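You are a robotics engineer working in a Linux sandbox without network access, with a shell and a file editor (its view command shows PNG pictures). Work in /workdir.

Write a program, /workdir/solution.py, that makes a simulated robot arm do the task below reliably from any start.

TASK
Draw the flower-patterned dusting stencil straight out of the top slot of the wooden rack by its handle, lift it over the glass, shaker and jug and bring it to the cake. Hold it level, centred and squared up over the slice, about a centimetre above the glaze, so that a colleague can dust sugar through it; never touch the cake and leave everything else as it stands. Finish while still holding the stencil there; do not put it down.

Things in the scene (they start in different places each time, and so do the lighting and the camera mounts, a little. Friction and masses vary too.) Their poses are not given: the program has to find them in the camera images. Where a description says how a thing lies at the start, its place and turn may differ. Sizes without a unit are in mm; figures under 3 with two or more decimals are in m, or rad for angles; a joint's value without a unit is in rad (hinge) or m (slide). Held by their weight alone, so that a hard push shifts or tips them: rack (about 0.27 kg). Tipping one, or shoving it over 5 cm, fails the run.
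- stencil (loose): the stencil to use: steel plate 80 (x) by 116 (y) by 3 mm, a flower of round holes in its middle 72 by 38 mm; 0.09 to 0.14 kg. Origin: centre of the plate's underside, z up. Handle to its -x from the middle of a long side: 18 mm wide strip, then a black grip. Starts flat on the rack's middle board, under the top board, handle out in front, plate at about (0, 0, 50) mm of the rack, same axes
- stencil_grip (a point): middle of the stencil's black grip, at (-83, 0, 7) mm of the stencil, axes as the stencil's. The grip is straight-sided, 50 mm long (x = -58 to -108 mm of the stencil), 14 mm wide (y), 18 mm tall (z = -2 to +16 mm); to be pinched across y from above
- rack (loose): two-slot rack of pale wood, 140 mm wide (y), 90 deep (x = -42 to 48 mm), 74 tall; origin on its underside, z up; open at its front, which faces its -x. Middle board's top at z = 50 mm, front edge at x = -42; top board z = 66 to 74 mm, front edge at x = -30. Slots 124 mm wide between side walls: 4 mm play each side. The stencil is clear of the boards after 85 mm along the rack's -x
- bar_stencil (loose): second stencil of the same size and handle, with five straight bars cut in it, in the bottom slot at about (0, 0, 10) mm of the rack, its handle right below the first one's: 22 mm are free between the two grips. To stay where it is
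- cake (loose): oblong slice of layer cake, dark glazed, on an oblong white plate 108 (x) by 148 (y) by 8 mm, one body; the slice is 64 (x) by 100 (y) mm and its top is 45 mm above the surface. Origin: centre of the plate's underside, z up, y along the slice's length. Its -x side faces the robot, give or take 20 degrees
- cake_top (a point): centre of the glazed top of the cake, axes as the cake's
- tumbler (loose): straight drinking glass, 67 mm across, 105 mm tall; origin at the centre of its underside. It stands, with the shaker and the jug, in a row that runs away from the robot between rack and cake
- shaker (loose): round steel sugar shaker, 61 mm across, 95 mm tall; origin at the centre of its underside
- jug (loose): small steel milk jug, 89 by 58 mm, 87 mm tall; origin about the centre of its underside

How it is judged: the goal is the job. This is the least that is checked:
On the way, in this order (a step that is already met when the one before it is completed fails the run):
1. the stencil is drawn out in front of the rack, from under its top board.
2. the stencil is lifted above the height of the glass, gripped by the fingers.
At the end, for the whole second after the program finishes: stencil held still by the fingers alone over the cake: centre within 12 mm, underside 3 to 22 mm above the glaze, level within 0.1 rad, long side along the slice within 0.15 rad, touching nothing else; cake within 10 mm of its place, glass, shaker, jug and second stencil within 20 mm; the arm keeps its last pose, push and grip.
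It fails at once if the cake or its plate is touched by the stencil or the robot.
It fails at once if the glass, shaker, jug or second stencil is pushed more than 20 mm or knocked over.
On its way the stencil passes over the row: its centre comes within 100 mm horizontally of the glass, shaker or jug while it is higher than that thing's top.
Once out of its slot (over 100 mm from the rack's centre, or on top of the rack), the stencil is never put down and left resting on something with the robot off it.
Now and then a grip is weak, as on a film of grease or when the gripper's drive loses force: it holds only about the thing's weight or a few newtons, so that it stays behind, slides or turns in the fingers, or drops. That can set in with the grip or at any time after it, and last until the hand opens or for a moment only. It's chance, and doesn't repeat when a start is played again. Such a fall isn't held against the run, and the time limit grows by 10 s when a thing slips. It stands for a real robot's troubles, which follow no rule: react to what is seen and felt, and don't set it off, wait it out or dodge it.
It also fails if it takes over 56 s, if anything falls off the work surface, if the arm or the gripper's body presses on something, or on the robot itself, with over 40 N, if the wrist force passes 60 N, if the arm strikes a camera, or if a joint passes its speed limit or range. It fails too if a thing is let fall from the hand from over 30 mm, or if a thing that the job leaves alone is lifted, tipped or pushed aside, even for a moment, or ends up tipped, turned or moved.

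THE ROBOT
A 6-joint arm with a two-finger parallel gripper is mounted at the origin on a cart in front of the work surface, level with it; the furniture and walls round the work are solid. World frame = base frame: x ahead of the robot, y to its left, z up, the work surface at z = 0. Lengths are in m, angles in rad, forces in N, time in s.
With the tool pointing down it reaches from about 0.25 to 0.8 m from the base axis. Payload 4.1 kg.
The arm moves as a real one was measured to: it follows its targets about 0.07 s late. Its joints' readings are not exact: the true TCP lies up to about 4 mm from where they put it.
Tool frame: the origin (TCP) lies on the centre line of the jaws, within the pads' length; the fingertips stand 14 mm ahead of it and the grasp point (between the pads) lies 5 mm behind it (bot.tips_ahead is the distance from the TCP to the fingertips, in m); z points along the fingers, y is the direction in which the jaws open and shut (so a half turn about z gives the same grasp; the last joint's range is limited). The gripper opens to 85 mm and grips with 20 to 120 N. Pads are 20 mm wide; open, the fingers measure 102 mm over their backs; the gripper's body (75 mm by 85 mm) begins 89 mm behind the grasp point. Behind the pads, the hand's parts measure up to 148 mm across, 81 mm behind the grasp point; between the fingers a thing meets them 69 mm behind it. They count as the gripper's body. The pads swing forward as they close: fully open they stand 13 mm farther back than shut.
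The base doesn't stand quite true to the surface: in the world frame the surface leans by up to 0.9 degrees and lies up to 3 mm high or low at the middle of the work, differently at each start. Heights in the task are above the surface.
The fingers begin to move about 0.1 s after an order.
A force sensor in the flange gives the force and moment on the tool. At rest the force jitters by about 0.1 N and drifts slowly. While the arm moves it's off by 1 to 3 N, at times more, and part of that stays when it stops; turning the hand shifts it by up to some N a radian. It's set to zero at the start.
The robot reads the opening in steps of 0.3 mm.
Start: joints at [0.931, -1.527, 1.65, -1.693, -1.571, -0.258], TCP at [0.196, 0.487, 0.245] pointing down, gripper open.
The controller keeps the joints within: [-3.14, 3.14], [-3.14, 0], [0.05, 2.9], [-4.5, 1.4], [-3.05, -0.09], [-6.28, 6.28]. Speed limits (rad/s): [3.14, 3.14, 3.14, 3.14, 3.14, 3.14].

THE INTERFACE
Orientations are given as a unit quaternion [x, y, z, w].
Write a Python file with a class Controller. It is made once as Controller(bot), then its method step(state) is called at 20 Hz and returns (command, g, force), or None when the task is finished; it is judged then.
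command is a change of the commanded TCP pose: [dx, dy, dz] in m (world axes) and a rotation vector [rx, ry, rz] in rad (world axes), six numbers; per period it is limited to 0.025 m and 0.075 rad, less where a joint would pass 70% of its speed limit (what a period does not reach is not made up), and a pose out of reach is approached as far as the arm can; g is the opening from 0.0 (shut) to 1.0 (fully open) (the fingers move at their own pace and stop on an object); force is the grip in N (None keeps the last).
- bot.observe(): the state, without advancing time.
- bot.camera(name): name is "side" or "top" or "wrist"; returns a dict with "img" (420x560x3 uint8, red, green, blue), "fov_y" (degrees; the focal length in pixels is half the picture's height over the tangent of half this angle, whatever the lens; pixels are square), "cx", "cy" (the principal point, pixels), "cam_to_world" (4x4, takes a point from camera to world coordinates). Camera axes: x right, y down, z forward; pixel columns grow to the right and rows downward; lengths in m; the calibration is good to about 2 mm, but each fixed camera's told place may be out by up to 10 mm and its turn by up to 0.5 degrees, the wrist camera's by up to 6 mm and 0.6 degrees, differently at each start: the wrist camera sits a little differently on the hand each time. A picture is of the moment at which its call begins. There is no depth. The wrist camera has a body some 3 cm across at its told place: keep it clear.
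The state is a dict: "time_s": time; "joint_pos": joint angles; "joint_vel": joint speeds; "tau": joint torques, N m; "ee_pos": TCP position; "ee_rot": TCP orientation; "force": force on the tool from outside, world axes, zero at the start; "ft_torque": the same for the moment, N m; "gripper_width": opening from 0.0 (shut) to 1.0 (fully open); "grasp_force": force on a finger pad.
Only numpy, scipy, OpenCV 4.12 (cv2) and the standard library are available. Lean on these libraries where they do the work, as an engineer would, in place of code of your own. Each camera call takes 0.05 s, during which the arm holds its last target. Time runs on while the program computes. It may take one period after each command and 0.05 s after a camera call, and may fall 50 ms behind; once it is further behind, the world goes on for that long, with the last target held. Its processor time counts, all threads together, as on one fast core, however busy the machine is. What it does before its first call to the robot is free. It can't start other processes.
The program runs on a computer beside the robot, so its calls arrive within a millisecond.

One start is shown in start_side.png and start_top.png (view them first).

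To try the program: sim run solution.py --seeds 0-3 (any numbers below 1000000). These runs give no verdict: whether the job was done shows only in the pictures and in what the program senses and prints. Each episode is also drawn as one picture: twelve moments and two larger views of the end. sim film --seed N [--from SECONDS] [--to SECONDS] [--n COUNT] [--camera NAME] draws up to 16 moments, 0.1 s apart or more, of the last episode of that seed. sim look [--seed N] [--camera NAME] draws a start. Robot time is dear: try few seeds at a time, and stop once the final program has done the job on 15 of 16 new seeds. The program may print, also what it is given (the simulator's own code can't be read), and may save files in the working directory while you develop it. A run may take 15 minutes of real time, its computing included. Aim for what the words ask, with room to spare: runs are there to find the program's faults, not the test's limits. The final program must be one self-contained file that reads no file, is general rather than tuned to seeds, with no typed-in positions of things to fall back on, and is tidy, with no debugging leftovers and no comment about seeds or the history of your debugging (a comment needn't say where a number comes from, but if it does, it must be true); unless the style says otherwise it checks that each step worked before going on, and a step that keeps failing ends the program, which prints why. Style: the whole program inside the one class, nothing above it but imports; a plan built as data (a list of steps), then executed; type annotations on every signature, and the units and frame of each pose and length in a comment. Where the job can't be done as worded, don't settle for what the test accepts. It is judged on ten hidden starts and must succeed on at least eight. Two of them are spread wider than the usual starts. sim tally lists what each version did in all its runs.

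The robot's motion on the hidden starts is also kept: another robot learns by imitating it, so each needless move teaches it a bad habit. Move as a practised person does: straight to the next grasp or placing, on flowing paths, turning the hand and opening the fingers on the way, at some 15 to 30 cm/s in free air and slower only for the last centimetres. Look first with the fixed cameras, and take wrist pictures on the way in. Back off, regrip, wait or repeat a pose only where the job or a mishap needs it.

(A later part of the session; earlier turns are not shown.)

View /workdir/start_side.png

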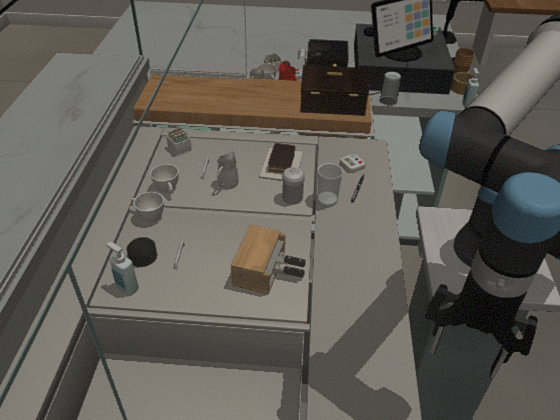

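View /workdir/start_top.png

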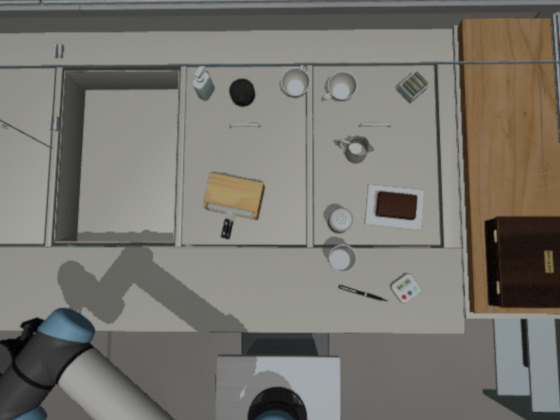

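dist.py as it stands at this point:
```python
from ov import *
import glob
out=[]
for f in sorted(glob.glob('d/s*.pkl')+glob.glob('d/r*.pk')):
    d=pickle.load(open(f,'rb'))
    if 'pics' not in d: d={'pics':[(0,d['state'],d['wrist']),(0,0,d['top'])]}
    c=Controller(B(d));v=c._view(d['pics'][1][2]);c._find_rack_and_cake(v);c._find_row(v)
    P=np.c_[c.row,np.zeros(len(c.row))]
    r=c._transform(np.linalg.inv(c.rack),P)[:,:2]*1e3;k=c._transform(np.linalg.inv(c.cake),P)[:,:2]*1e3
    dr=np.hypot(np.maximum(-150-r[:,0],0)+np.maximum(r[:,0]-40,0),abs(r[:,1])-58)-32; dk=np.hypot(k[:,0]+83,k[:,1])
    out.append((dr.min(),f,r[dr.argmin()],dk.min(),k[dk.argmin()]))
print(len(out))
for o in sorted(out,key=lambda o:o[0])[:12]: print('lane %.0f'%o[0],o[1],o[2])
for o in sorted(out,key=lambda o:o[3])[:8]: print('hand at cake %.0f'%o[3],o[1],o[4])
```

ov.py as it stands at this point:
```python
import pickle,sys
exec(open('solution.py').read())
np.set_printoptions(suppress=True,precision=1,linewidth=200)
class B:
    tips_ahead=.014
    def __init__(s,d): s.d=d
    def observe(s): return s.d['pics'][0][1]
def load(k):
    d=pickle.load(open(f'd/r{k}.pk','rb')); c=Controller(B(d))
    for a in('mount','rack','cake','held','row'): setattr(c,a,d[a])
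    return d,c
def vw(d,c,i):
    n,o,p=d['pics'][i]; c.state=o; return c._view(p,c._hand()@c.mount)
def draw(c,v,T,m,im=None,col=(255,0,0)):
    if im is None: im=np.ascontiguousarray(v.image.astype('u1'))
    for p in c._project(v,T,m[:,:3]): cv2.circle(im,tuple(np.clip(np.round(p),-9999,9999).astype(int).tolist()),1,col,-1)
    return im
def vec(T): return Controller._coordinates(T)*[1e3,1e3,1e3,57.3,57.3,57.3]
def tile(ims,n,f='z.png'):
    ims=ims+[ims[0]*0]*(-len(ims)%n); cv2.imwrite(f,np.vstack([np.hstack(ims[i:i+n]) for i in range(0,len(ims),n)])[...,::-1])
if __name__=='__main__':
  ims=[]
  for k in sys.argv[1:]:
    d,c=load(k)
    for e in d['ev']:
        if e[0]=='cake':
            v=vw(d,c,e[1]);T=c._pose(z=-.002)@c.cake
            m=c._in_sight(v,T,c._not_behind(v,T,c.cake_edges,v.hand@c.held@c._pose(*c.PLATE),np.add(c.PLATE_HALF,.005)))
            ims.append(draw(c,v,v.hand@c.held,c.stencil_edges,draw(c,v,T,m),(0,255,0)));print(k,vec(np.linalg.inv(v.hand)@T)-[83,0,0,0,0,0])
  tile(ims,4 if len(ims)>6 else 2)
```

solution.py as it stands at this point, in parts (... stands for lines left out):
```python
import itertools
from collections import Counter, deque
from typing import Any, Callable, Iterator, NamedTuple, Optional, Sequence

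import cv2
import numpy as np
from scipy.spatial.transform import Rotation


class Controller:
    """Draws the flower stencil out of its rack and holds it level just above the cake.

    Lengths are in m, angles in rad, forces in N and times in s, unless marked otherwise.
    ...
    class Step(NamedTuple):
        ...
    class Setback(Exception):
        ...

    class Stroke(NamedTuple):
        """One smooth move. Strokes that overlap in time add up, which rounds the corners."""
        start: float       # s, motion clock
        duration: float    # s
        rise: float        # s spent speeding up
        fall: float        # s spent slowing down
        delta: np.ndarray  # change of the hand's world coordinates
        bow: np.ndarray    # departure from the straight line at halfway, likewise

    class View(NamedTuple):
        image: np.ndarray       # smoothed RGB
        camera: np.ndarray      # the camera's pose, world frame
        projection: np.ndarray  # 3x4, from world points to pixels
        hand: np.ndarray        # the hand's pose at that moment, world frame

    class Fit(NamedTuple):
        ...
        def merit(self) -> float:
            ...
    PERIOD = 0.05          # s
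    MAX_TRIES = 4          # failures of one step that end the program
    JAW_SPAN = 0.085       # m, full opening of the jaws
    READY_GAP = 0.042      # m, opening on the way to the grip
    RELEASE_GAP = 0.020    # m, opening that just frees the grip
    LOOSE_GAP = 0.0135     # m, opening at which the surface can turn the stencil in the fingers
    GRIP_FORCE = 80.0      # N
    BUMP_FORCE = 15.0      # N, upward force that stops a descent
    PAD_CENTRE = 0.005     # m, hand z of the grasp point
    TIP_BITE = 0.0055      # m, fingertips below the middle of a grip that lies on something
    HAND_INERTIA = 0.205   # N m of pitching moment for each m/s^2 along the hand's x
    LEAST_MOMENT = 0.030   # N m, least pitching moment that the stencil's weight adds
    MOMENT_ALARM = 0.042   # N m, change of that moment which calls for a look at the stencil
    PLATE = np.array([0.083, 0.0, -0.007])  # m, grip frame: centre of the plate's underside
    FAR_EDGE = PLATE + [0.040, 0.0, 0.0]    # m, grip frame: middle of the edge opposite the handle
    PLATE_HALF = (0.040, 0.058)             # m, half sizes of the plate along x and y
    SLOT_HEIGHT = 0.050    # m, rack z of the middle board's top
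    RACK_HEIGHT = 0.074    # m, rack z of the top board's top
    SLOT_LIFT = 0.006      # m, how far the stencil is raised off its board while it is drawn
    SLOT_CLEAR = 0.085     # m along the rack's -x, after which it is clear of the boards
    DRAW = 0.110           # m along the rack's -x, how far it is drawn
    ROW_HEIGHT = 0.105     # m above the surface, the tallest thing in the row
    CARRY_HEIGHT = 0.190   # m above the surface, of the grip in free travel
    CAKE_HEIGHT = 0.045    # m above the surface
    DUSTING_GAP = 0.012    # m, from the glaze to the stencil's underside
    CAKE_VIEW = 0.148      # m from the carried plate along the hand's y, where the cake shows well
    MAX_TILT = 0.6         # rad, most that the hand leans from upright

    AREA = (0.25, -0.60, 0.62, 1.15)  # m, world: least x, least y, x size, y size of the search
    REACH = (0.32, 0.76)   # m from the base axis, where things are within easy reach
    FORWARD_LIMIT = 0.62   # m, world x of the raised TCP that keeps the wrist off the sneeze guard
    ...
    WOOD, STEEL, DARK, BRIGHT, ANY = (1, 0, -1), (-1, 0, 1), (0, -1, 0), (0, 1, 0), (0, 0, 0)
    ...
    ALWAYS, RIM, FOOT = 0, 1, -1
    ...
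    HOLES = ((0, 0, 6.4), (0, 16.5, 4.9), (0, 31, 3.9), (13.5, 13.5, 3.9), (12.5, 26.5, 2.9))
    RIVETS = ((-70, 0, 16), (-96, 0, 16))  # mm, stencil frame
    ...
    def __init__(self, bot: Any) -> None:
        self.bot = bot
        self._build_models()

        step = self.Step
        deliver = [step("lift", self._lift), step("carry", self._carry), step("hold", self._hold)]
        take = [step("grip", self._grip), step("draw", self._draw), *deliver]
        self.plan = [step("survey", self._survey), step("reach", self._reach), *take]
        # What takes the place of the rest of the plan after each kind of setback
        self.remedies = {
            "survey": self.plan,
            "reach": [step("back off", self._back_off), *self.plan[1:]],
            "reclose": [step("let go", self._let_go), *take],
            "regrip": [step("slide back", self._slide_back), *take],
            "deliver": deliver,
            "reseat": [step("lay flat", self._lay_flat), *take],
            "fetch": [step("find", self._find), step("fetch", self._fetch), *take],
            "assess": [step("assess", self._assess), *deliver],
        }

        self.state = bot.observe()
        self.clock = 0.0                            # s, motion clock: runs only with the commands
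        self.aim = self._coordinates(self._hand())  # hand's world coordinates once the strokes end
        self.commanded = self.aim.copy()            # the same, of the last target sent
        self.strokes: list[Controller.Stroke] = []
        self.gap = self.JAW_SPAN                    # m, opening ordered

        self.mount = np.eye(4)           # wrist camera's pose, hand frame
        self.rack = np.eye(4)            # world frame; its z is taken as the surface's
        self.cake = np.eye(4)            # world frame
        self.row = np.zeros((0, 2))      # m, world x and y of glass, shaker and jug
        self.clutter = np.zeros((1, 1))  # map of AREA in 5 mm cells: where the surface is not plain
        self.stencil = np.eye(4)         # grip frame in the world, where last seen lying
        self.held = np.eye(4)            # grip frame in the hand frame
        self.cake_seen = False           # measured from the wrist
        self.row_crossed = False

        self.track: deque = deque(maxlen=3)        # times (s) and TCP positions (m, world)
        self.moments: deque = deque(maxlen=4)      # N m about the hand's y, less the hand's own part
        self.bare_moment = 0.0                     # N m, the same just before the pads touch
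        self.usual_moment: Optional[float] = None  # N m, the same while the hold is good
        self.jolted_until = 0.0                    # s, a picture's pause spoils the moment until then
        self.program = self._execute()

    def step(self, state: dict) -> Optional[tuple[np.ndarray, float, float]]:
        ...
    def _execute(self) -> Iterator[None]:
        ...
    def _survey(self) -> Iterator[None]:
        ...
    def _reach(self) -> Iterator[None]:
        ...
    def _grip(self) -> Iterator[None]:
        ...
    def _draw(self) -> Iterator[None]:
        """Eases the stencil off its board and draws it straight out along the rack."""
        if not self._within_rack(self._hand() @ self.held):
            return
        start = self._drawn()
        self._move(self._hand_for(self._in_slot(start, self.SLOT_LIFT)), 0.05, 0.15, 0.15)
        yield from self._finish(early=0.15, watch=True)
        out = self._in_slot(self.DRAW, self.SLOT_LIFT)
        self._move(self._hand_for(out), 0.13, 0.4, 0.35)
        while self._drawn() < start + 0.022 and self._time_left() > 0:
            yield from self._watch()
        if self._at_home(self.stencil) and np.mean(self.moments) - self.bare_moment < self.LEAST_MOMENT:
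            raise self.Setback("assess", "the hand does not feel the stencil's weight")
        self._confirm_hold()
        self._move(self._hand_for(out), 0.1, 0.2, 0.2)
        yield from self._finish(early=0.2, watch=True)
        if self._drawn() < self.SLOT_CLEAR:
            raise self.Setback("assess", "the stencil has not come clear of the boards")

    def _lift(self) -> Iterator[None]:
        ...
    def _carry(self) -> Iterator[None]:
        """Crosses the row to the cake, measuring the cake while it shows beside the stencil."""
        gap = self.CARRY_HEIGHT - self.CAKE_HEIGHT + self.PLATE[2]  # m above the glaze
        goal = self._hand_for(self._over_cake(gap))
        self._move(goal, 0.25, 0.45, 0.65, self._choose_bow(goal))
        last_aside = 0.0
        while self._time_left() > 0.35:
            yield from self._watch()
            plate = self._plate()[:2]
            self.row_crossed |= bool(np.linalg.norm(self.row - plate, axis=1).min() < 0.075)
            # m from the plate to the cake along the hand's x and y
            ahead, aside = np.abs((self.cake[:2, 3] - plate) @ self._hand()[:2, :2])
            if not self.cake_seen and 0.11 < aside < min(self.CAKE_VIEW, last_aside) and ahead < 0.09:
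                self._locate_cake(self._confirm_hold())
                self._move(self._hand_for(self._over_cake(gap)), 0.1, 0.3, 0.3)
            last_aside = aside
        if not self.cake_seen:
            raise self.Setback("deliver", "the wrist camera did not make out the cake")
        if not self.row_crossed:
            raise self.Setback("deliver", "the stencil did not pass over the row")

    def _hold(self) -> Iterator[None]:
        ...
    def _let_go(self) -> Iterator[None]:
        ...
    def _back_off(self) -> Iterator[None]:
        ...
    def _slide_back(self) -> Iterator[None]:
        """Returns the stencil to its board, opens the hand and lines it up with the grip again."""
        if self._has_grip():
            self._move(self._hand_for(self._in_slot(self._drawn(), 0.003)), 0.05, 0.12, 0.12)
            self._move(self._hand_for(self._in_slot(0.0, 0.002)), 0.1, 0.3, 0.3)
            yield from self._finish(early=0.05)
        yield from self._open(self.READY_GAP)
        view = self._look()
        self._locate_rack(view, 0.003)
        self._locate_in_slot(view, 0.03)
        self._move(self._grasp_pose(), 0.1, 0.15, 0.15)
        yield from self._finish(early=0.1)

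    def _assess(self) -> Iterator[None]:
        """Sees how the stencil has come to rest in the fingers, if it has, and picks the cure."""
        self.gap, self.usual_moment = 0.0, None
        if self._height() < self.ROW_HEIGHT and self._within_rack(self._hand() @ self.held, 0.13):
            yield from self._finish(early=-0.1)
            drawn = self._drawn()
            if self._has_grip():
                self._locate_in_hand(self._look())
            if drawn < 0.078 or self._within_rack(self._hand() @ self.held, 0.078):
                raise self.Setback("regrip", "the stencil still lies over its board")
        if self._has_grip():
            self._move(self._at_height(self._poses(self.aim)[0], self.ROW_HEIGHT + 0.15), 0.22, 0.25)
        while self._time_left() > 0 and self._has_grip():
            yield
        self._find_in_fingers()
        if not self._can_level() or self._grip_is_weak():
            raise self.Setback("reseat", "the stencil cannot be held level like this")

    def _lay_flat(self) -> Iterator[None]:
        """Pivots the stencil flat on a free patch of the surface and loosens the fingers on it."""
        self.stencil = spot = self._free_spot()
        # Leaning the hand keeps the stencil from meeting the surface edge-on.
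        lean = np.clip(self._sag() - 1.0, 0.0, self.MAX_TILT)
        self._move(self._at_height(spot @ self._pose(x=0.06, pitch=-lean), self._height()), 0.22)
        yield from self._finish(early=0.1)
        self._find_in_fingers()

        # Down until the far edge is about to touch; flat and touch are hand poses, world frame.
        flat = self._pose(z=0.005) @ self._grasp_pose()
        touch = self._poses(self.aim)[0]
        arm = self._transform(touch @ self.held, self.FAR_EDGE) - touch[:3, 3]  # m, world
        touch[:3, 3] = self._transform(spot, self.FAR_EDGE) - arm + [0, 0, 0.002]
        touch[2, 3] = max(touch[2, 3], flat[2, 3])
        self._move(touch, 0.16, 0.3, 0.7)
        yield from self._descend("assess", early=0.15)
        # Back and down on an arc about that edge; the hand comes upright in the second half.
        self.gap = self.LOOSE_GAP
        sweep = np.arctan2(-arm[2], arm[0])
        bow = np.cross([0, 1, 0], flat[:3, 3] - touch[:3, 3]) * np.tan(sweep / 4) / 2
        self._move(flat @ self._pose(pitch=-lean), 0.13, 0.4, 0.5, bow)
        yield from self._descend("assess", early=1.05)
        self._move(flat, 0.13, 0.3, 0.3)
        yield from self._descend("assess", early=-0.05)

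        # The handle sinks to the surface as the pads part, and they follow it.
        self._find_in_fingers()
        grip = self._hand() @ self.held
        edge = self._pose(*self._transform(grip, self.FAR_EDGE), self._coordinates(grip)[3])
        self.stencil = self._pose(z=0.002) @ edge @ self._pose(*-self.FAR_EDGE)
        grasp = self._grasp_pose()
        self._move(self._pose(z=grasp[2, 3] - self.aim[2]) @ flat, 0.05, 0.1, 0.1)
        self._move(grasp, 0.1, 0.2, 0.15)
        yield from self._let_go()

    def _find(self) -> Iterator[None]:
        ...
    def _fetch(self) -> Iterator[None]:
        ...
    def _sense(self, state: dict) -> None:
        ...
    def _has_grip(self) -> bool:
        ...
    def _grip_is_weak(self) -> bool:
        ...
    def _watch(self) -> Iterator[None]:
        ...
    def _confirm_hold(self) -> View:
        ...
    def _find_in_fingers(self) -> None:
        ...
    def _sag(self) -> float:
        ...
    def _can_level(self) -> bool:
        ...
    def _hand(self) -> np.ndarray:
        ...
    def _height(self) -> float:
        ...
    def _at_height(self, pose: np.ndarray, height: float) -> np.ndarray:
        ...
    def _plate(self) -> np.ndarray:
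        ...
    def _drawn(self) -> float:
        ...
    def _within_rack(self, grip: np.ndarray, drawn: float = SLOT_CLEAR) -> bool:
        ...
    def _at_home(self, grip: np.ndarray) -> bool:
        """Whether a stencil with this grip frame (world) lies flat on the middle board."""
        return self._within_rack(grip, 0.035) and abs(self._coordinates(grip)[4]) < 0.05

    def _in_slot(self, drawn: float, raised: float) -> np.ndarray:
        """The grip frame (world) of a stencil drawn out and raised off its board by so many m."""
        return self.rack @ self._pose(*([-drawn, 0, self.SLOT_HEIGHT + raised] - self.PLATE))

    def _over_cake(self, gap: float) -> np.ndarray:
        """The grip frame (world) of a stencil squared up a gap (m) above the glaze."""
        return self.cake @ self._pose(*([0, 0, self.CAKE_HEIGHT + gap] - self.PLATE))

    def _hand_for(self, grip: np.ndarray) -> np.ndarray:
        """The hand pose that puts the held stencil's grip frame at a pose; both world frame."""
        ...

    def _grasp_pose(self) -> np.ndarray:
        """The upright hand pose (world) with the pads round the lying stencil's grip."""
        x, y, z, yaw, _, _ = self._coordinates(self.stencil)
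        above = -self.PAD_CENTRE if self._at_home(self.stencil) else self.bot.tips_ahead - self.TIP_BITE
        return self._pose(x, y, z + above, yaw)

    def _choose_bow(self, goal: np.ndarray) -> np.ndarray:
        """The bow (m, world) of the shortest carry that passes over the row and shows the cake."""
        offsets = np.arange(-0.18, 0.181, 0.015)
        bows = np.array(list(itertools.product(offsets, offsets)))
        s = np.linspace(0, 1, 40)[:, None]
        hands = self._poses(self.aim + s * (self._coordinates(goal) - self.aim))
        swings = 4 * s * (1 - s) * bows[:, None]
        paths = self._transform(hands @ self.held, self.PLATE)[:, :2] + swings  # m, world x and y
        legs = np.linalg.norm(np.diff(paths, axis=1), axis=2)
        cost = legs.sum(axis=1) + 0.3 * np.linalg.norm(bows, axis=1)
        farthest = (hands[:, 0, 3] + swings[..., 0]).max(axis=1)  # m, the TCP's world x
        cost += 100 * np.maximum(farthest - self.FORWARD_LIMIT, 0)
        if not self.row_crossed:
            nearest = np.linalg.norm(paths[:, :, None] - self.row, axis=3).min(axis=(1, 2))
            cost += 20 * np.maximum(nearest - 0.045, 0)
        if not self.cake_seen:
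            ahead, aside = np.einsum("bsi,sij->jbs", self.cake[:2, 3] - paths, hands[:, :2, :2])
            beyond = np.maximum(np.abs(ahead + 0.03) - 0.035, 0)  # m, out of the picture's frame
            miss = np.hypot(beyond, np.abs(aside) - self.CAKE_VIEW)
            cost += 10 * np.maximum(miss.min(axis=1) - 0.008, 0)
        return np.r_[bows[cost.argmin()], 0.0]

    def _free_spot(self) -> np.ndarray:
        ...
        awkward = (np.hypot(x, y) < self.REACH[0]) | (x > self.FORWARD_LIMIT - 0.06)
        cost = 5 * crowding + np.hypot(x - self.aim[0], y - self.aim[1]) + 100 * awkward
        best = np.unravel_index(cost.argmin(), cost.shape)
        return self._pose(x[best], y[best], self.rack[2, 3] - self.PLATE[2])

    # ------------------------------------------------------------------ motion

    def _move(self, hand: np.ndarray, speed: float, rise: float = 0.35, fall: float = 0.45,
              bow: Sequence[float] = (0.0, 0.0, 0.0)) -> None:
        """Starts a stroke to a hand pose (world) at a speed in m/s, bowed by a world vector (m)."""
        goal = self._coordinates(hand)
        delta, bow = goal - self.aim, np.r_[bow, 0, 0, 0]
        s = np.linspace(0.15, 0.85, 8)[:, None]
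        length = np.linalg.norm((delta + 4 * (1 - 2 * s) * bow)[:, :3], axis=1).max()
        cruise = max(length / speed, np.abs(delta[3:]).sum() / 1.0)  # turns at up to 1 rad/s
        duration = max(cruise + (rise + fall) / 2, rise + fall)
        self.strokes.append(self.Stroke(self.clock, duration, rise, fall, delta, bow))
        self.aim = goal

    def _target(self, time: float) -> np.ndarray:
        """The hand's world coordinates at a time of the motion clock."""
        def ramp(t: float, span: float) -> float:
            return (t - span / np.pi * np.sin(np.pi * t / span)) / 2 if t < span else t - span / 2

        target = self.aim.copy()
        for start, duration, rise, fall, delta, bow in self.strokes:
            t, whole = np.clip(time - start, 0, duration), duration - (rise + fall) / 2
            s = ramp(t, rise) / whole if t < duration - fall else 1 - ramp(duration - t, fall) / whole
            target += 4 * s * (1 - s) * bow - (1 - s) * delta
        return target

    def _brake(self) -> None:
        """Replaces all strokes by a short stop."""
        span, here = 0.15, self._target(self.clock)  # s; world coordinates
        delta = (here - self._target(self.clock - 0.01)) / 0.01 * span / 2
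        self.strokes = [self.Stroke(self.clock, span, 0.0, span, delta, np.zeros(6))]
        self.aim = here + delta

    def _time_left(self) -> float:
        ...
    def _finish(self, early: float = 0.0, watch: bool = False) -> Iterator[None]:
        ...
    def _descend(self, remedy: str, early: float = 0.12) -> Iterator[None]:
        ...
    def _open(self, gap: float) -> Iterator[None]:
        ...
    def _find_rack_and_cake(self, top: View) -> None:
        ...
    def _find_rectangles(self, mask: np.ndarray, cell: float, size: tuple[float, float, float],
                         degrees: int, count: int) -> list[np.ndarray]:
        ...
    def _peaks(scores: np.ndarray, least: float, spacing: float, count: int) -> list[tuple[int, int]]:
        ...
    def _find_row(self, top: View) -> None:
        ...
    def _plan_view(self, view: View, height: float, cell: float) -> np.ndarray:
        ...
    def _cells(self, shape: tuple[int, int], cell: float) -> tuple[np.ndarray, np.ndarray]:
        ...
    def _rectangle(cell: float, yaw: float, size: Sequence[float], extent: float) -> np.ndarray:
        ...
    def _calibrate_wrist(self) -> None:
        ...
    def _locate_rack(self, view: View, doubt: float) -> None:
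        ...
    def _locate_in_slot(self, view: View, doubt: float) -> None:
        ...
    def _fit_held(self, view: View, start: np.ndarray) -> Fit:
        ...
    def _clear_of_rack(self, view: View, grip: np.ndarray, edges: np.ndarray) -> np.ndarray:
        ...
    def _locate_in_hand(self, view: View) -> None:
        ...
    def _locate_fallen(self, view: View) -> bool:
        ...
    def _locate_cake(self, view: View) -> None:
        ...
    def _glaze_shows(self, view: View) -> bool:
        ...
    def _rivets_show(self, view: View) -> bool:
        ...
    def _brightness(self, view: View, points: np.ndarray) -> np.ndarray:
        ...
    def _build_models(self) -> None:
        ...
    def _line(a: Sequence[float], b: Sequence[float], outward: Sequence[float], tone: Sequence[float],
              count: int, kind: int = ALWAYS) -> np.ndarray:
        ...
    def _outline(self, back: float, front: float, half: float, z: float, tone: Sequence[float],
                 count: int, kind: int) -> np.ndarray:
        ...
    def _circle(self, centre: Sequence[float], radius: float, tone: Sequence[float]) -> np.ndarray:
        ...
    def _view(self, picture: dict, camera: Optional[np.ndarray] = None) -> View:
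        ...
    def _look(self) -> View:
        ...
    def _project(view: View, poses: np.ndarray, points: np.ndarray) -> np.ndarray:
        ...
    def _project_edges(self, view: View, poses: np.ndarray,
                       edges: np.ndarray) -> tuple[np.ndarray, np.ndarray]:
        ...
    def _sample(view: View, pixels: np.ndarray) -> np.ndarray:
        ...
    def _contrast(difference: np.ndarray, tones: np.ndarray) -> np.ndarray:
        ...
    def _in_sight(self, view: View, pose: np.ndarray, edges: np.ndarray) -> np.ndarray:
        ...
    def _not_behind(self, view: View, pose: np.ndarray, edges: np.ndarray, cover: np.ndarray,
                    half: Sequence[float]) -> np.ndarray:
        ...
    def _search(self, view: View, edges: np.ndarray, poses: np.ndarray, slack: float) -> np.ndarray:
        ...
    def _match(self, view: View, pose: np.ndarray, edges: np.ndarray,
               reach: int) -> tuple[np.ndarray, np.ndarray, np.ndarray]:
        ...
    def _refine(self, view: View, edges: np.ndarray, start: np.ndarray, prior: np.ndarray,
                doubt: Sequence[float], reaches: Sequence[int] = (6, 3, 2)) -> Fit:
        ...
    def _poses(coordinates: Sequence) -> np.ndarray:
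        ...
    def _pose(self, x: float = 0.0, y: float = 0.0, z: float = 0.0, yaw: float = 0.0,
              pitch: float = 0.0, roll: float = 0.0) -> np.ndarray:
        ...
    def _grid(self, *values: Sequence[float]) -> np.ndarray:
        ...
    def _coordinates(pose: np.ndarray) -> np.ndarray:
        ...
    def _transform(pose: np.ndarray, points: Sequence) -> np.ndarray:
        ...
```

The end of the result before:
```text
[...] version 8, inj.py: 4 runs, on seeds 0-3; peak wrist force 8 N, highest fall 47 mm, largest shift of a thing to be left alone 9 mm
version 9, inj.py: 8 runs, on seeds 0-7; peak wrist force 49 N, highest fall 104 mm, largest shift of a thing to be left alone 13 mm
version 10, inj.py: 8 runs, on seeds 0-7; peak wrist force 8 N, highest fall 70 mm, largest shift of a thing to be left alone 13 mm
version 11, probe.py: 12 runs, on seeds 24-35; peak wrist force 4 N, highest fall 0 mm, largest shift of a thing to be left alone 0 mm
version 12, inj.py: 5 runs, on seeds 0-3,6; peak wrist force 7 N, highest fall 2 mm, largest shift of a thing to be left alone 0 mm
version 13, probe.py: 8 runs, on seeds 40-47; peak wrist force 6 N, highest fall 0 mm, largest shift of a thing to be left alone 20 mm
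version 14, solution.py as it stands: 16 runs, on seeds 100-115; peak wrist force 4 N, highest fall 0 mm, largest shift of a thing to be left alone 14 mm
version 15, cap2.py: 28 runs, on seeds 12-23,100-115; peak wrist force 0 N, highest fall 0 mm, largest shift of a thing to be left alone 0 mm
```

```bash
cd /workdir && sed -n 703,794p solution.py; sed -n 997,1030p solution.py; python dist.py; sim --help
```

```text
    def _calibrate_wrist(self) -> None:
        """Corrects the wrist camera's told mount so that the open pads show where they are."""
        hand = self._hand()
        view = self._view(self.bot.camera("wrist"))
        shifts = np.arange(-0.009, 0.0091, 0.001)
        start = self._search(view, self.pad_edges, hand @ self._grid(shifts, shifts, shifts[5::4]), 2)
        fit = self._refine(view, self.pad_edges, start, hand, [0.004] * 3 + [0.005] * 3)
        if fit.share < 0.6:
            raise self.Setback("survey", "the wrist camera does not show the fingers")
        self.mount = np.linalg.inv(fit.pose) @ view.camera

    def _locate_rack(self, view: View, doubt: float) -> None:
        """Measures the rack from its top board, searching a distance (m) round its believed place."""
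        shifts = np.arange(-doubt, doubt + 1e-4, 0.003)
        poses = self.rack @ self._grid(shifts, shifts, [0], [-0.04, 0, 0.04])
        start = self._search(view, self.rack_edges, poses, 3)
        fit = self._refine(view, self.rack_edges, start, self.rack, [0.02, 0.02, 0.01, 0.05, 0.003, 0.003])
        if fit.points < 25 or fit.share < 0.7:
            raise self.Setback("reach", "the wrist camera does not make out the rack")
        # The overhead camera is out by about as much at the cake and the row as at the rack.
        shift = fit.pose[:3, 3] - self.rack[:3, 3]
        self.rack, self.cake, self.row = fit.pose, self._pose(*shift) @ self.cake, self.row + shift[:2]

    def _locate_in_slot(self, view: View, doubt: float) -> None:
        """Measures the stencil lying on its board, up to a distance (m) out of its place."""
        home = self._in_slot(0.0, 0.0)
        poses = home @ self._grid(np.arange(-doubt, 0.0041, 0.001), [-0.002, 0, 0.002])
        start = self._search(view, self.slot_edges, poses, 2)
        flat = [0.003, 0.002, 1e-4, 0.02, 1e-4, 1e-4]  # m and rad: it can only shift and turn on its board
        fit = self._refine(view, self.slot_edges, start, start, flat, (3, 2))
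        if fit.share < 0.4:
            raise self.Setback("fetch", "the stencil is not seen in its slot")
        self.stencil = fit.pose

    def _fit_held(self, view: View, start: np.ndarray) -> Fit:
        """Refines a held stencil's grip frame (world); flat pads let it slide and pitch only."""
        edges = self._clear_of_rack(view, start, self.stencil_edges)
        return self._refine(view, edges, start, start, [0.004, 0.001, 0.003, 0.005, 0.08, 0.002], (4, 3, 2))

    def _clear_of_rack(self, view: View, grip: np.ndarray, edges: np.ndarray) -> np.ndarray:
        """The edge points of a stencil (grip frame in the world) that the top board does not hide."""
        if not self._within_rack(grip):
            return edges
        board = self.rack @ self._pose(0.02, 0, self.RACK_HEIGHT)
        return self._not_behind(view, grip, edges, board, (0.052, 0.08))

    def _locate_in_hand(self, view: View) -> None:
        """Measures how the stencil sits between the pads, trying all slides and turns if need be."""
        believed = view.hand @ self.held
        on_board = self._within_rack(believed, 0.07)
        best = self._fit_held(view, believed)
        if best.share < 0.62:
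            slides = self._grid(np.arange(-0.024, 0.0331, 0.003), [0], np.arange(-0.018, 0.0061, 0.003))
            for sag in np.arange(-0.36, 0.2 if on_board else 2.3, 0.12):
                turns = self._grid([0], [0], [self.PAD_CENTRE], [0], sag + np.array([-0.04, 0, 0.04]))
                poses = (view.hand @ turns[:, None] @ slides).reshape(-1, 4, 4)
                edges = self._clear_of_rack(view, believed, self.stencil_edges)
                fit = self._fit_held(view, self._search(view, edges[::2], poses, 3))
                best = fit if fit.merit > best.merit else best
        if best.share < 0.3:
            raise self.Setback("fetch" if on_board else "assess", "the stencil is not made out in the hand")
        self.held = np.linalg.inv(view.hand) @ best.pose

    def _locate_fallen(self, view: View) -> bool:
        """Tries the stencil's model on each narrow dark bar in a picture that could be its grip."""
        cell, level = 0.0025, self.rack[2, 3] + 0.015  # m; world z of the plan view
        shade = np.log(self._plan_view(view, level, cell)[..., 1] + 10)
        disc = cv2.getStructuringElement(cv2.MORPH_ELLIPSE, (13, 13))
        narrow = cv2.morphologyEx(shade, cv2.MORPH_BLACKHAT, disc)
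        bars = self._find_rectangles(np.clip(narrow / 0.6, 0, 1), cell, (-0.025, 0.025, 0.007), 90, 5)
        other_grip = self._in_slot(0.0, -0.04)[:3, 3]  # m, world
        leans = self._grid([0], [-0.002, 0.002], [0], [-0.05, 0, 0.05],
                           np.arange(-0.25, 0.51, 0.125), [-0.25, 0, 0.25])
        heights = (0.009, 0.033, 0.057)  # m above the surface, of the grip's middle
        eye, best = view.camera[:3, 3], self.Fit(self.stencil, 0, 0.0)
        for bar, half_turn, height in itertools.product(bars, (0.0, np.pi), heights):
            ray = np.r_[bar[:2, 3], level] - eye
            place = eye + ray * (self.rack[2, 3] + height + 0.006 - eye[2]) / ray[2] - [0, 0, 0.006]
            upright = self._pose(*place, self._coordinates(bar)[3] + half_turn)
            edges = self._clear_of_rack(view, upright, self.lying_edges)
            start = self._search(view, edges[::2], upright @ leans, 3)
            fit = self._refine(view, edges, start, start, [0.005, 0.005, 0.01, 0.1, 0.1, 0.1], (5, 3, 2))
            if fit.merit > best.merit and np.linalg.norm(fit.pose[:3, 3] - other_grip) > 0.012:
                best = fit
        if best.merit < 30:
            return False
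        self.stencil = best.pose
        if best.pose[2, 2] > np.cos(0.1):  # nearly level, so it lies flat
            plate = self._transform(best.pose, self.PLATE)
            self.stencil = self._pose(*plate, self._coordinates(best.pose)[3]) @ self._pose(*-self.PLATE)
        return True

    def _pose(self, x: float = 0.0, y: float = 0.0, z: float = 0.0, yaw: float = 0.0,
              pitch: float = 0.0, roll: float = 0.0) -> np.ndarray:
        return self._poses([x, y, z, yaw, pitch, roll])[0]

    def _grid(self, *values: Sequence[float]) -> np.ndarray:
        """Poses for all combinations of values of the leading coordinates."""
        return self._poses(list(itertools.product(*values, *[[0.0]] * (6 - len(values)))))

    @staticmethod
    def _coordinates(pose: np.ndarray) -> np.ndarray:
        return np.r_[pose[:3, 3], Rotation.from_matrix(pose[:3, :3]).as_euler("ZYX")]

    @staticmethod
    def _transform(pose: np.ndarray, points: Sequence) -> np.ndarray:
        """Points (m) of a pose's own frame in its parent frame."""
        return points @ np.swapaxes(pose[..., :3, :3], -1, -2) + pose[..., :3, 3]
72
lane -31 d/r36385.pk [-128.2  -57.3]
lane -18 d/r35964.pk [-119.5  -72.5]
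lane -14 d/s365350.pkl [-152.   -75.5]
lane 4 d/r35565.pk [-184.3   69. ]
lane 4 d/s6.pkl [-184.3   69. ]
lane 20 d/s357439.pkl [-157.  -109.6]
lane 30 d/r34377.pk [-125.9  120. ]
lane 31 d/s376468.pkl [ 95.2 -87.6]
lane 31 d/s338193.pkl [-138.1  121.4]
lane 32 d/r34881.pk [-138.9  122.1]
lane 32 d/s2.pkl [-138.9  122.1]
lane 38 d/r34049.pk [-109.4 -128.1]
hand at cake 47 d/s384797.pkl [-128.3   13.4]
hand at cake 71 d/s330728.pkl [-124.    57.7]
hand at cake 87 d/s319987.pkl [-112.4  -81.8]
hand at cake 89 d/r31606.pk [-170.1   16.7]
hand at cake 96 d/s361330.pkl [-175.    28.9]
hand at cake 100 d/s332359.pkl [-131.4  -87.1]
hand at cake 101 d/s321953.pkl [-137.3  -84.9]
hand at cake 106 d/r34086.pk [-129.4   95.4]
usage: sim [-h] {run,look,film,tally} ...

positional arguments:
  {run,look,film,tally}

options:
  -h, --help            show this help message and exit
```

```bash
cd /workdir && cp solution.py sol_v14.py && cat > e1.py <<'EOF'
exec(open('ed.py').read())
rep("from scipy.spatial.transform","from scipy.interpolate import CubicSpline\nfrom scipy.spatial.transform")
rep('''        delta: np.ndarray  # change of the hand's world coordinates
        bow: np.ndarray    # departure from the straight line at halfway, likewise
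''','''        path: CubicSpline  # from progress (0 to 1) to the hand's world coordinates less the goal's
''')
meth('_move','''
    def _move(self, hand: np.ndarray, speed: float, rise: float = 0.35, fall: float = 0.45,
              via: Sequence[np.ndarray] = ()) -> None:
        """Starts a stroke to a hand pose at a speed in m/s, by way of evenly spaced poses; world frame."""
        knots = np.array([self.aim, *map(self._coordinates, [*via, hand])])
        path = CubicSpline(np.linspace(0, 1, len(knots)), knots - knots[-1])
        rates = path(np.linspace(0.15, 0.85, 8), 1)
        length, turn = np.linalg.norm(rates[:, :3], axis=1).max(), np.abs(rates[:, 3:]).sum(axis=1).max()
        cruise = max(length / speed, turn / 1.0)  # turns at up to 1 rad/s
        duration = max(cruise + (rise + fall) / 2, rise + fall)
        self.strokes.append(self.Stroke(self.clock, duration, rise, fall, path))
        self.aim = knots[-1]

    def _slide(self, start: float, end: float, raised: float, speed: float, ramp: float) -> None:
        """Starts the held stencil along its lane, from one distance drawn to another (m)."""
        *via, goal = (self._hand_for(self._in_lane(drawn, raised, self.swerve))
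                      for drawn in np.linspace(start, end, 8)[1:])
        self._move(goal, speed, ramp, ramp, via)

    def _halfway(self, hand: np.ndarray, bow: np.ndarray) -> np.ndarray:
        """The pose halfway from the strokes' end to a hand pose, shifted by a bow (m); world frame."""
        return self._pose(*bow) @ self._poses((self.aim + self._coordinates(hand)) / 2)[0]
''')
rep("for start, duration, rise, fall, delta, bow in self.strokes:","for start, duration, rise, fall, path in self.strokes:")
rep("target += 4 * s * (1 - s) * bow - (1 - s) * delta","target += path(s)")
rep("self.Stroke(self.clock, span, 0.0, span, delta, np.zeros(6))","self.Stroke(self.clock, span, 0.0, span, CubicSpline([0, 1], [-delta, np.zeros(6)]))")
rep("self._move(goal, 0.25, 0.45, 0.65, self._choose_bow(goal))","self._move(goal, 0.25, 0.45, 0.65, [self._halfway(goal, self._choose_bow(goal))])")
rep("        self._move(flat @ self._pose(pitch=-lean), 0.13, 0.4, 0.5, bow)\n",
"        leaning = flat @ self._pose(pitch=-lean)\n        self._move(leaning, 0.13, 0.4, 0.5, [self._halfway(leaning, bow)])\n")
rep('''        start = self._drawn()
        self._move(self._hand_for(self._in_slot(start, self.SLOT_LIFT)), 0.05, 0.15, 0.15)
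        yield from self._finish(early=0.15, watch=True)
        out = self._in_slot(self.DRAW, self.SLOT_LIFT)
        self._move(self._hand_for(out), 0.13, 0.4, 0.35)
''','''        start, self.swerve = self._drawn(), self._choose_swerve()
        self._move(self._hand_for(self._in_lane(start, self.SLOT_LIFT, self.swerve)), 0.05, 0.15, 0.15)
        yield from self._finish(early=0.15, watch=True)
        self._slide(start, self.DRAW, self.SLOT_LIFT, 0.13 - 0.04 * abs(self.swerve), 0.375)
''')
rep("        self._move(self._hand_for(out), 0.1, 0.2, 0.2)\n","        self._move(self._hand_for(self._in_lane(self.DRAW, self.SLOT_LIFT, self.swerve)), 0.1, 0.2, 0.2)\n")
rep('''"""Eases the stencil off its board and draws it straight out along the rack."""''','''"""Eases the stencil off its board and draws it out: straight, unless a thing is in the way."""''')
rep('''            self._move(self._hand_for(self._in_slot(self._drawn(), 0.003)), 0.05, 0.12, 0.12)
            self._move(self._hand_for(self._in_slot(0.0, 0.002)), 0.1, 0.3, 0.3)
''','''            drawn = self._drawn()
            self._move(self._hand_for(self._in_lane(drawn, 0.002, self.swerve)), 0.05, 0.12, 0.12)
            self._slide(drawn, 0.0, 0.002, 0.1, 0.3)
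''')
rep('''    def _over_cake(''','''    def _in_lane(self, drawn: float, raised: float, swerve: float) -> np.ndarray:
        """The same on a lane that curves round the front corner of a side wall.

        swerve runs from -1 to 1: as far to the rack's -y or +y as the slot's play allows."""
        turn = abs(swerve) * self.SWERVE_RATE * max(drawn, 0.0)
        half = self.PLATE_HALF[1]
        pivot = half + abs(swerve) * self.SWERVE_PLAY * np.clip(drawn / 0.02, 0, 1)  # m, rack y
        aside = pivot - (half - (drawn + self.RACK_FRONT) * np.sin(turn)) / np.cos(turn)
        side = np.sign(swerve)
        plate = self._pose(-drawn, side * aside, self.SLOT_HEIGHT + raised, -side * turn)
        return self.rack @ plate @ self._pose(*-self.PLATE)

    def _over_cake(''')
rep('''    def _choose_bow(''','''    def _choose_swerve(self) -> float:
        """The gentlest swerve that leaves the row its room, or failing that the roomiest."""
        def room(swerve: float) -> float:
            lane = [self._in_lane(drawn, 0.0, swerve) for drawn in np.linspace(0, self.DRAW, 9)]
            return min(self._room(np.array(lane)), self.ROW_ROOM)

        return max((0.0, 0.5, -0.5, 1.0, -1.0), key=room)

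    def _room(self, grips: np.ndarray) -> float:
        """The least level distance (m) from the row's things to a stencil at grip frames (world)."""
        outline = self._transform(grips, self.lying_edges[:, :3])[..., :2] 
        return cdist(outline.reshape(-1, 2), self.row).min() - self.ROW_RADIUS

    def _choose_bow(''')
rep("from scipy.spatial.transform","from scipy.spatial.distance import cdist\nfrom scipy.spatial.transform")
rep('''    ROW_HEIGHT = 0.105 ''','''    RACK_FRONT = -0.042    # m, rack x of the side walls' front edges
    SWERVE_PLAY = 0.0025   # m, how much of the slot's play at one side a swerve may use
    SWERVE_RATE = 3.1      # rad for each m drawn, the most that the stencil can turn between the walls
    ROW_RADIUS = 0.033     # m, of a thing in the row
    ROW_ROOM = 0.020       # m, clearance wanted from such a thing
    ROW_HEIGHT = 0.105 ''')
rep("        self.row_crossed = False\n","        self.row_crossed = False\n        self.swerve = 0.0                # of the lane along which the stencil is drawn\n")
save()
EOF
python e1.py && sed -i 's/\[\.\.\., :2\] $/[..., :2]/' solution.py && grep -n "_transform(grips" solution.py && python - <<'EOF'
from ov import *
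d,c=load(35964)
# wall margins and room
c.rack=np.eye(4)
cor=np.array([[40,58,0],[40,-58,0],[-40,-58,0],[-40,58,0]])/1e3+c.PLATE
for dr in np.arange(0,.111,.01):
    T=c._in_lane(dr,0,1.0); print(round(dr*1e3),vec(T)[[0,1,3]],(c._transform(T,cor)[:,:2]*1e3).ravel())
EOF
```

```bash
cd /workdir && sim look --seed 21 --camera top; ls -t *.png | head -3
```

```text
539:        outline = self._transform(grips, self.lying_edges[:, :3])[..., :2]
0 [-83.   0.   0.] [ 40.  58.  40. -58. -40. -58. -40.  58.]
10 [-93.    2.8  -1.8] [ 31.8  57.   28.2 -59.  -51.8 -56.5 -48.2  59.4]
20 [-102.8    6.2   -3.6] [ 23.5  56.4  16.3 -59.3 -63.5 -54.4 -56.3  61.4]
30 [-112.6    8.8   -5.3] [ 15.2  55.2   4.4 -60.3 -75.2 -52.9 -64.4  62.6]
40 [-122.4   12.1   -7.1] [  6.9  54.4  -7.5 -60.7 -86.9 -50.8 -72.5  64.3]
50 [-132.    15.9   -8.9] [ -1.5  54.2 -19.4 -60.4 -98.5 -48.1 -80.6  66.5]
60 [-141.6   20.2  -10.7] [ -10.    54.5  -31.4  -59.5 -110.   -44.7  -88.6   69.3]
70 [-151.1   25.2  -12.4] [ -18.5   55.3  -43.4  -58.  -121.5  -40.7  -96.6   72.5]
80 [-160.5   30.7  -14.2] [ -27.    56.7  -55.5  -55.8 -133.   -36.1 -104.5   76.3]
90 [-169.8   36.8  -16. ] [ -35.6   58.7  -67.5  -52.9 -144.4  -30.8 -112.5   80.7]
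100 [-179.    43.5  -17.8] [ -44.2   61.2  -79.6  -49.3 -155.8  -24.9 -120.4   85.6]
110 [-188.2   50.8  -19.5] [ -52.9   64.4  -91.7  -45.  -167.1  -18.2 -128.3   91.1]
```

```text
picture: /workdir/pics/look_1.png
z.png
z2.png
m_wrist.png
```

View /workdir/pics/look_1.png

```bash
cd /workdir && sim run dev.py --seeds 44 && sim tally | tail -1;  sim run dev.py --seeds 105 && sim tally | tail -1
```

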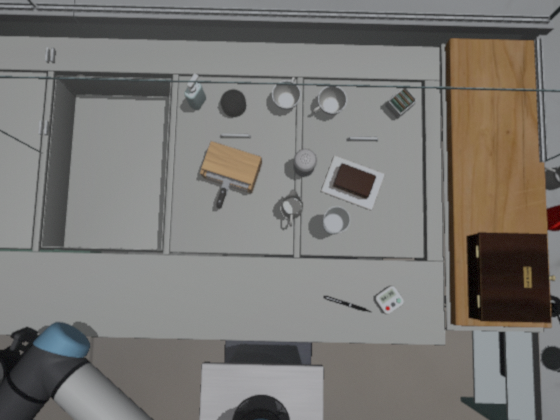

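```text
seed 44: stopped at 4.44 s: the program stopped with an error, or used up its computing time (4.44 s, 0.14 s of it while the program computed)
  peaks (forces smoothed over 0.04 s; joint_speed as a share of its limit): {'wrist_N': 2.79, 'joint_speed': 0.21}
  printed:
    Traceback (most recent call last):
      File "/workdir/dev.py", line 34, in step
        out=super().step(st); s.log.append((st,s.commanded.copy(),np.mean(s.moments) if s.moments else 0,s.usual_moment or 0))
      File "<string>", line 151, in step
      File "<string>", line 167, in _execute
      File "<string>", line 231, in _draw
      File "<string>", line 535, in _choose_swerve
      File "<string>", line 533, in room
      File "<string>", line 539, in _room
      File "<string>", line 1055, in _transform
    ValueError: operands could not be broadcast together with shapes (9,207,3) (9,3) 
seed 44 drawn, picture: /workdir/pics/film_138_44.png
1 run
The program as it stands hasn't run.
seed 105: stopped at 4.33 s: the program stopped with an error, or used up its computing time (4.33 s, 0.13 s of it while the program computed)
  peaks (forces smoothed over 0.04 s; joint_speed as a share of its limit): {'wrist_N': 2.84, 'joint_speed': 0.19}
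  printed:
    Traceback (most recent call last):
      File "/workdir/dev.py", line 34, in step
        out=super().step(st); s.log.append((st,s.commanded.copy(),np.mean(s.moments) if s.moments else 0,s.usual_moment or 0))
      File "<string>", line 151, in step
      File "<string>", line 167, in _execute
      File "<string>", line 231, in _draw
      File "<string>", line 535, in _choose_swerve
      File "<string>", line 533, in room
      File "<string>", line 539, in _room
      File "<string>", line 1055, in _transform
    ValueError: operands could not be broadcast together with shapes (9,207,3) (9,3) 
seed 105 drawn, picture: /workdir/pics/film_139_105.png
1 run
The program as it stands hasn't run.
```

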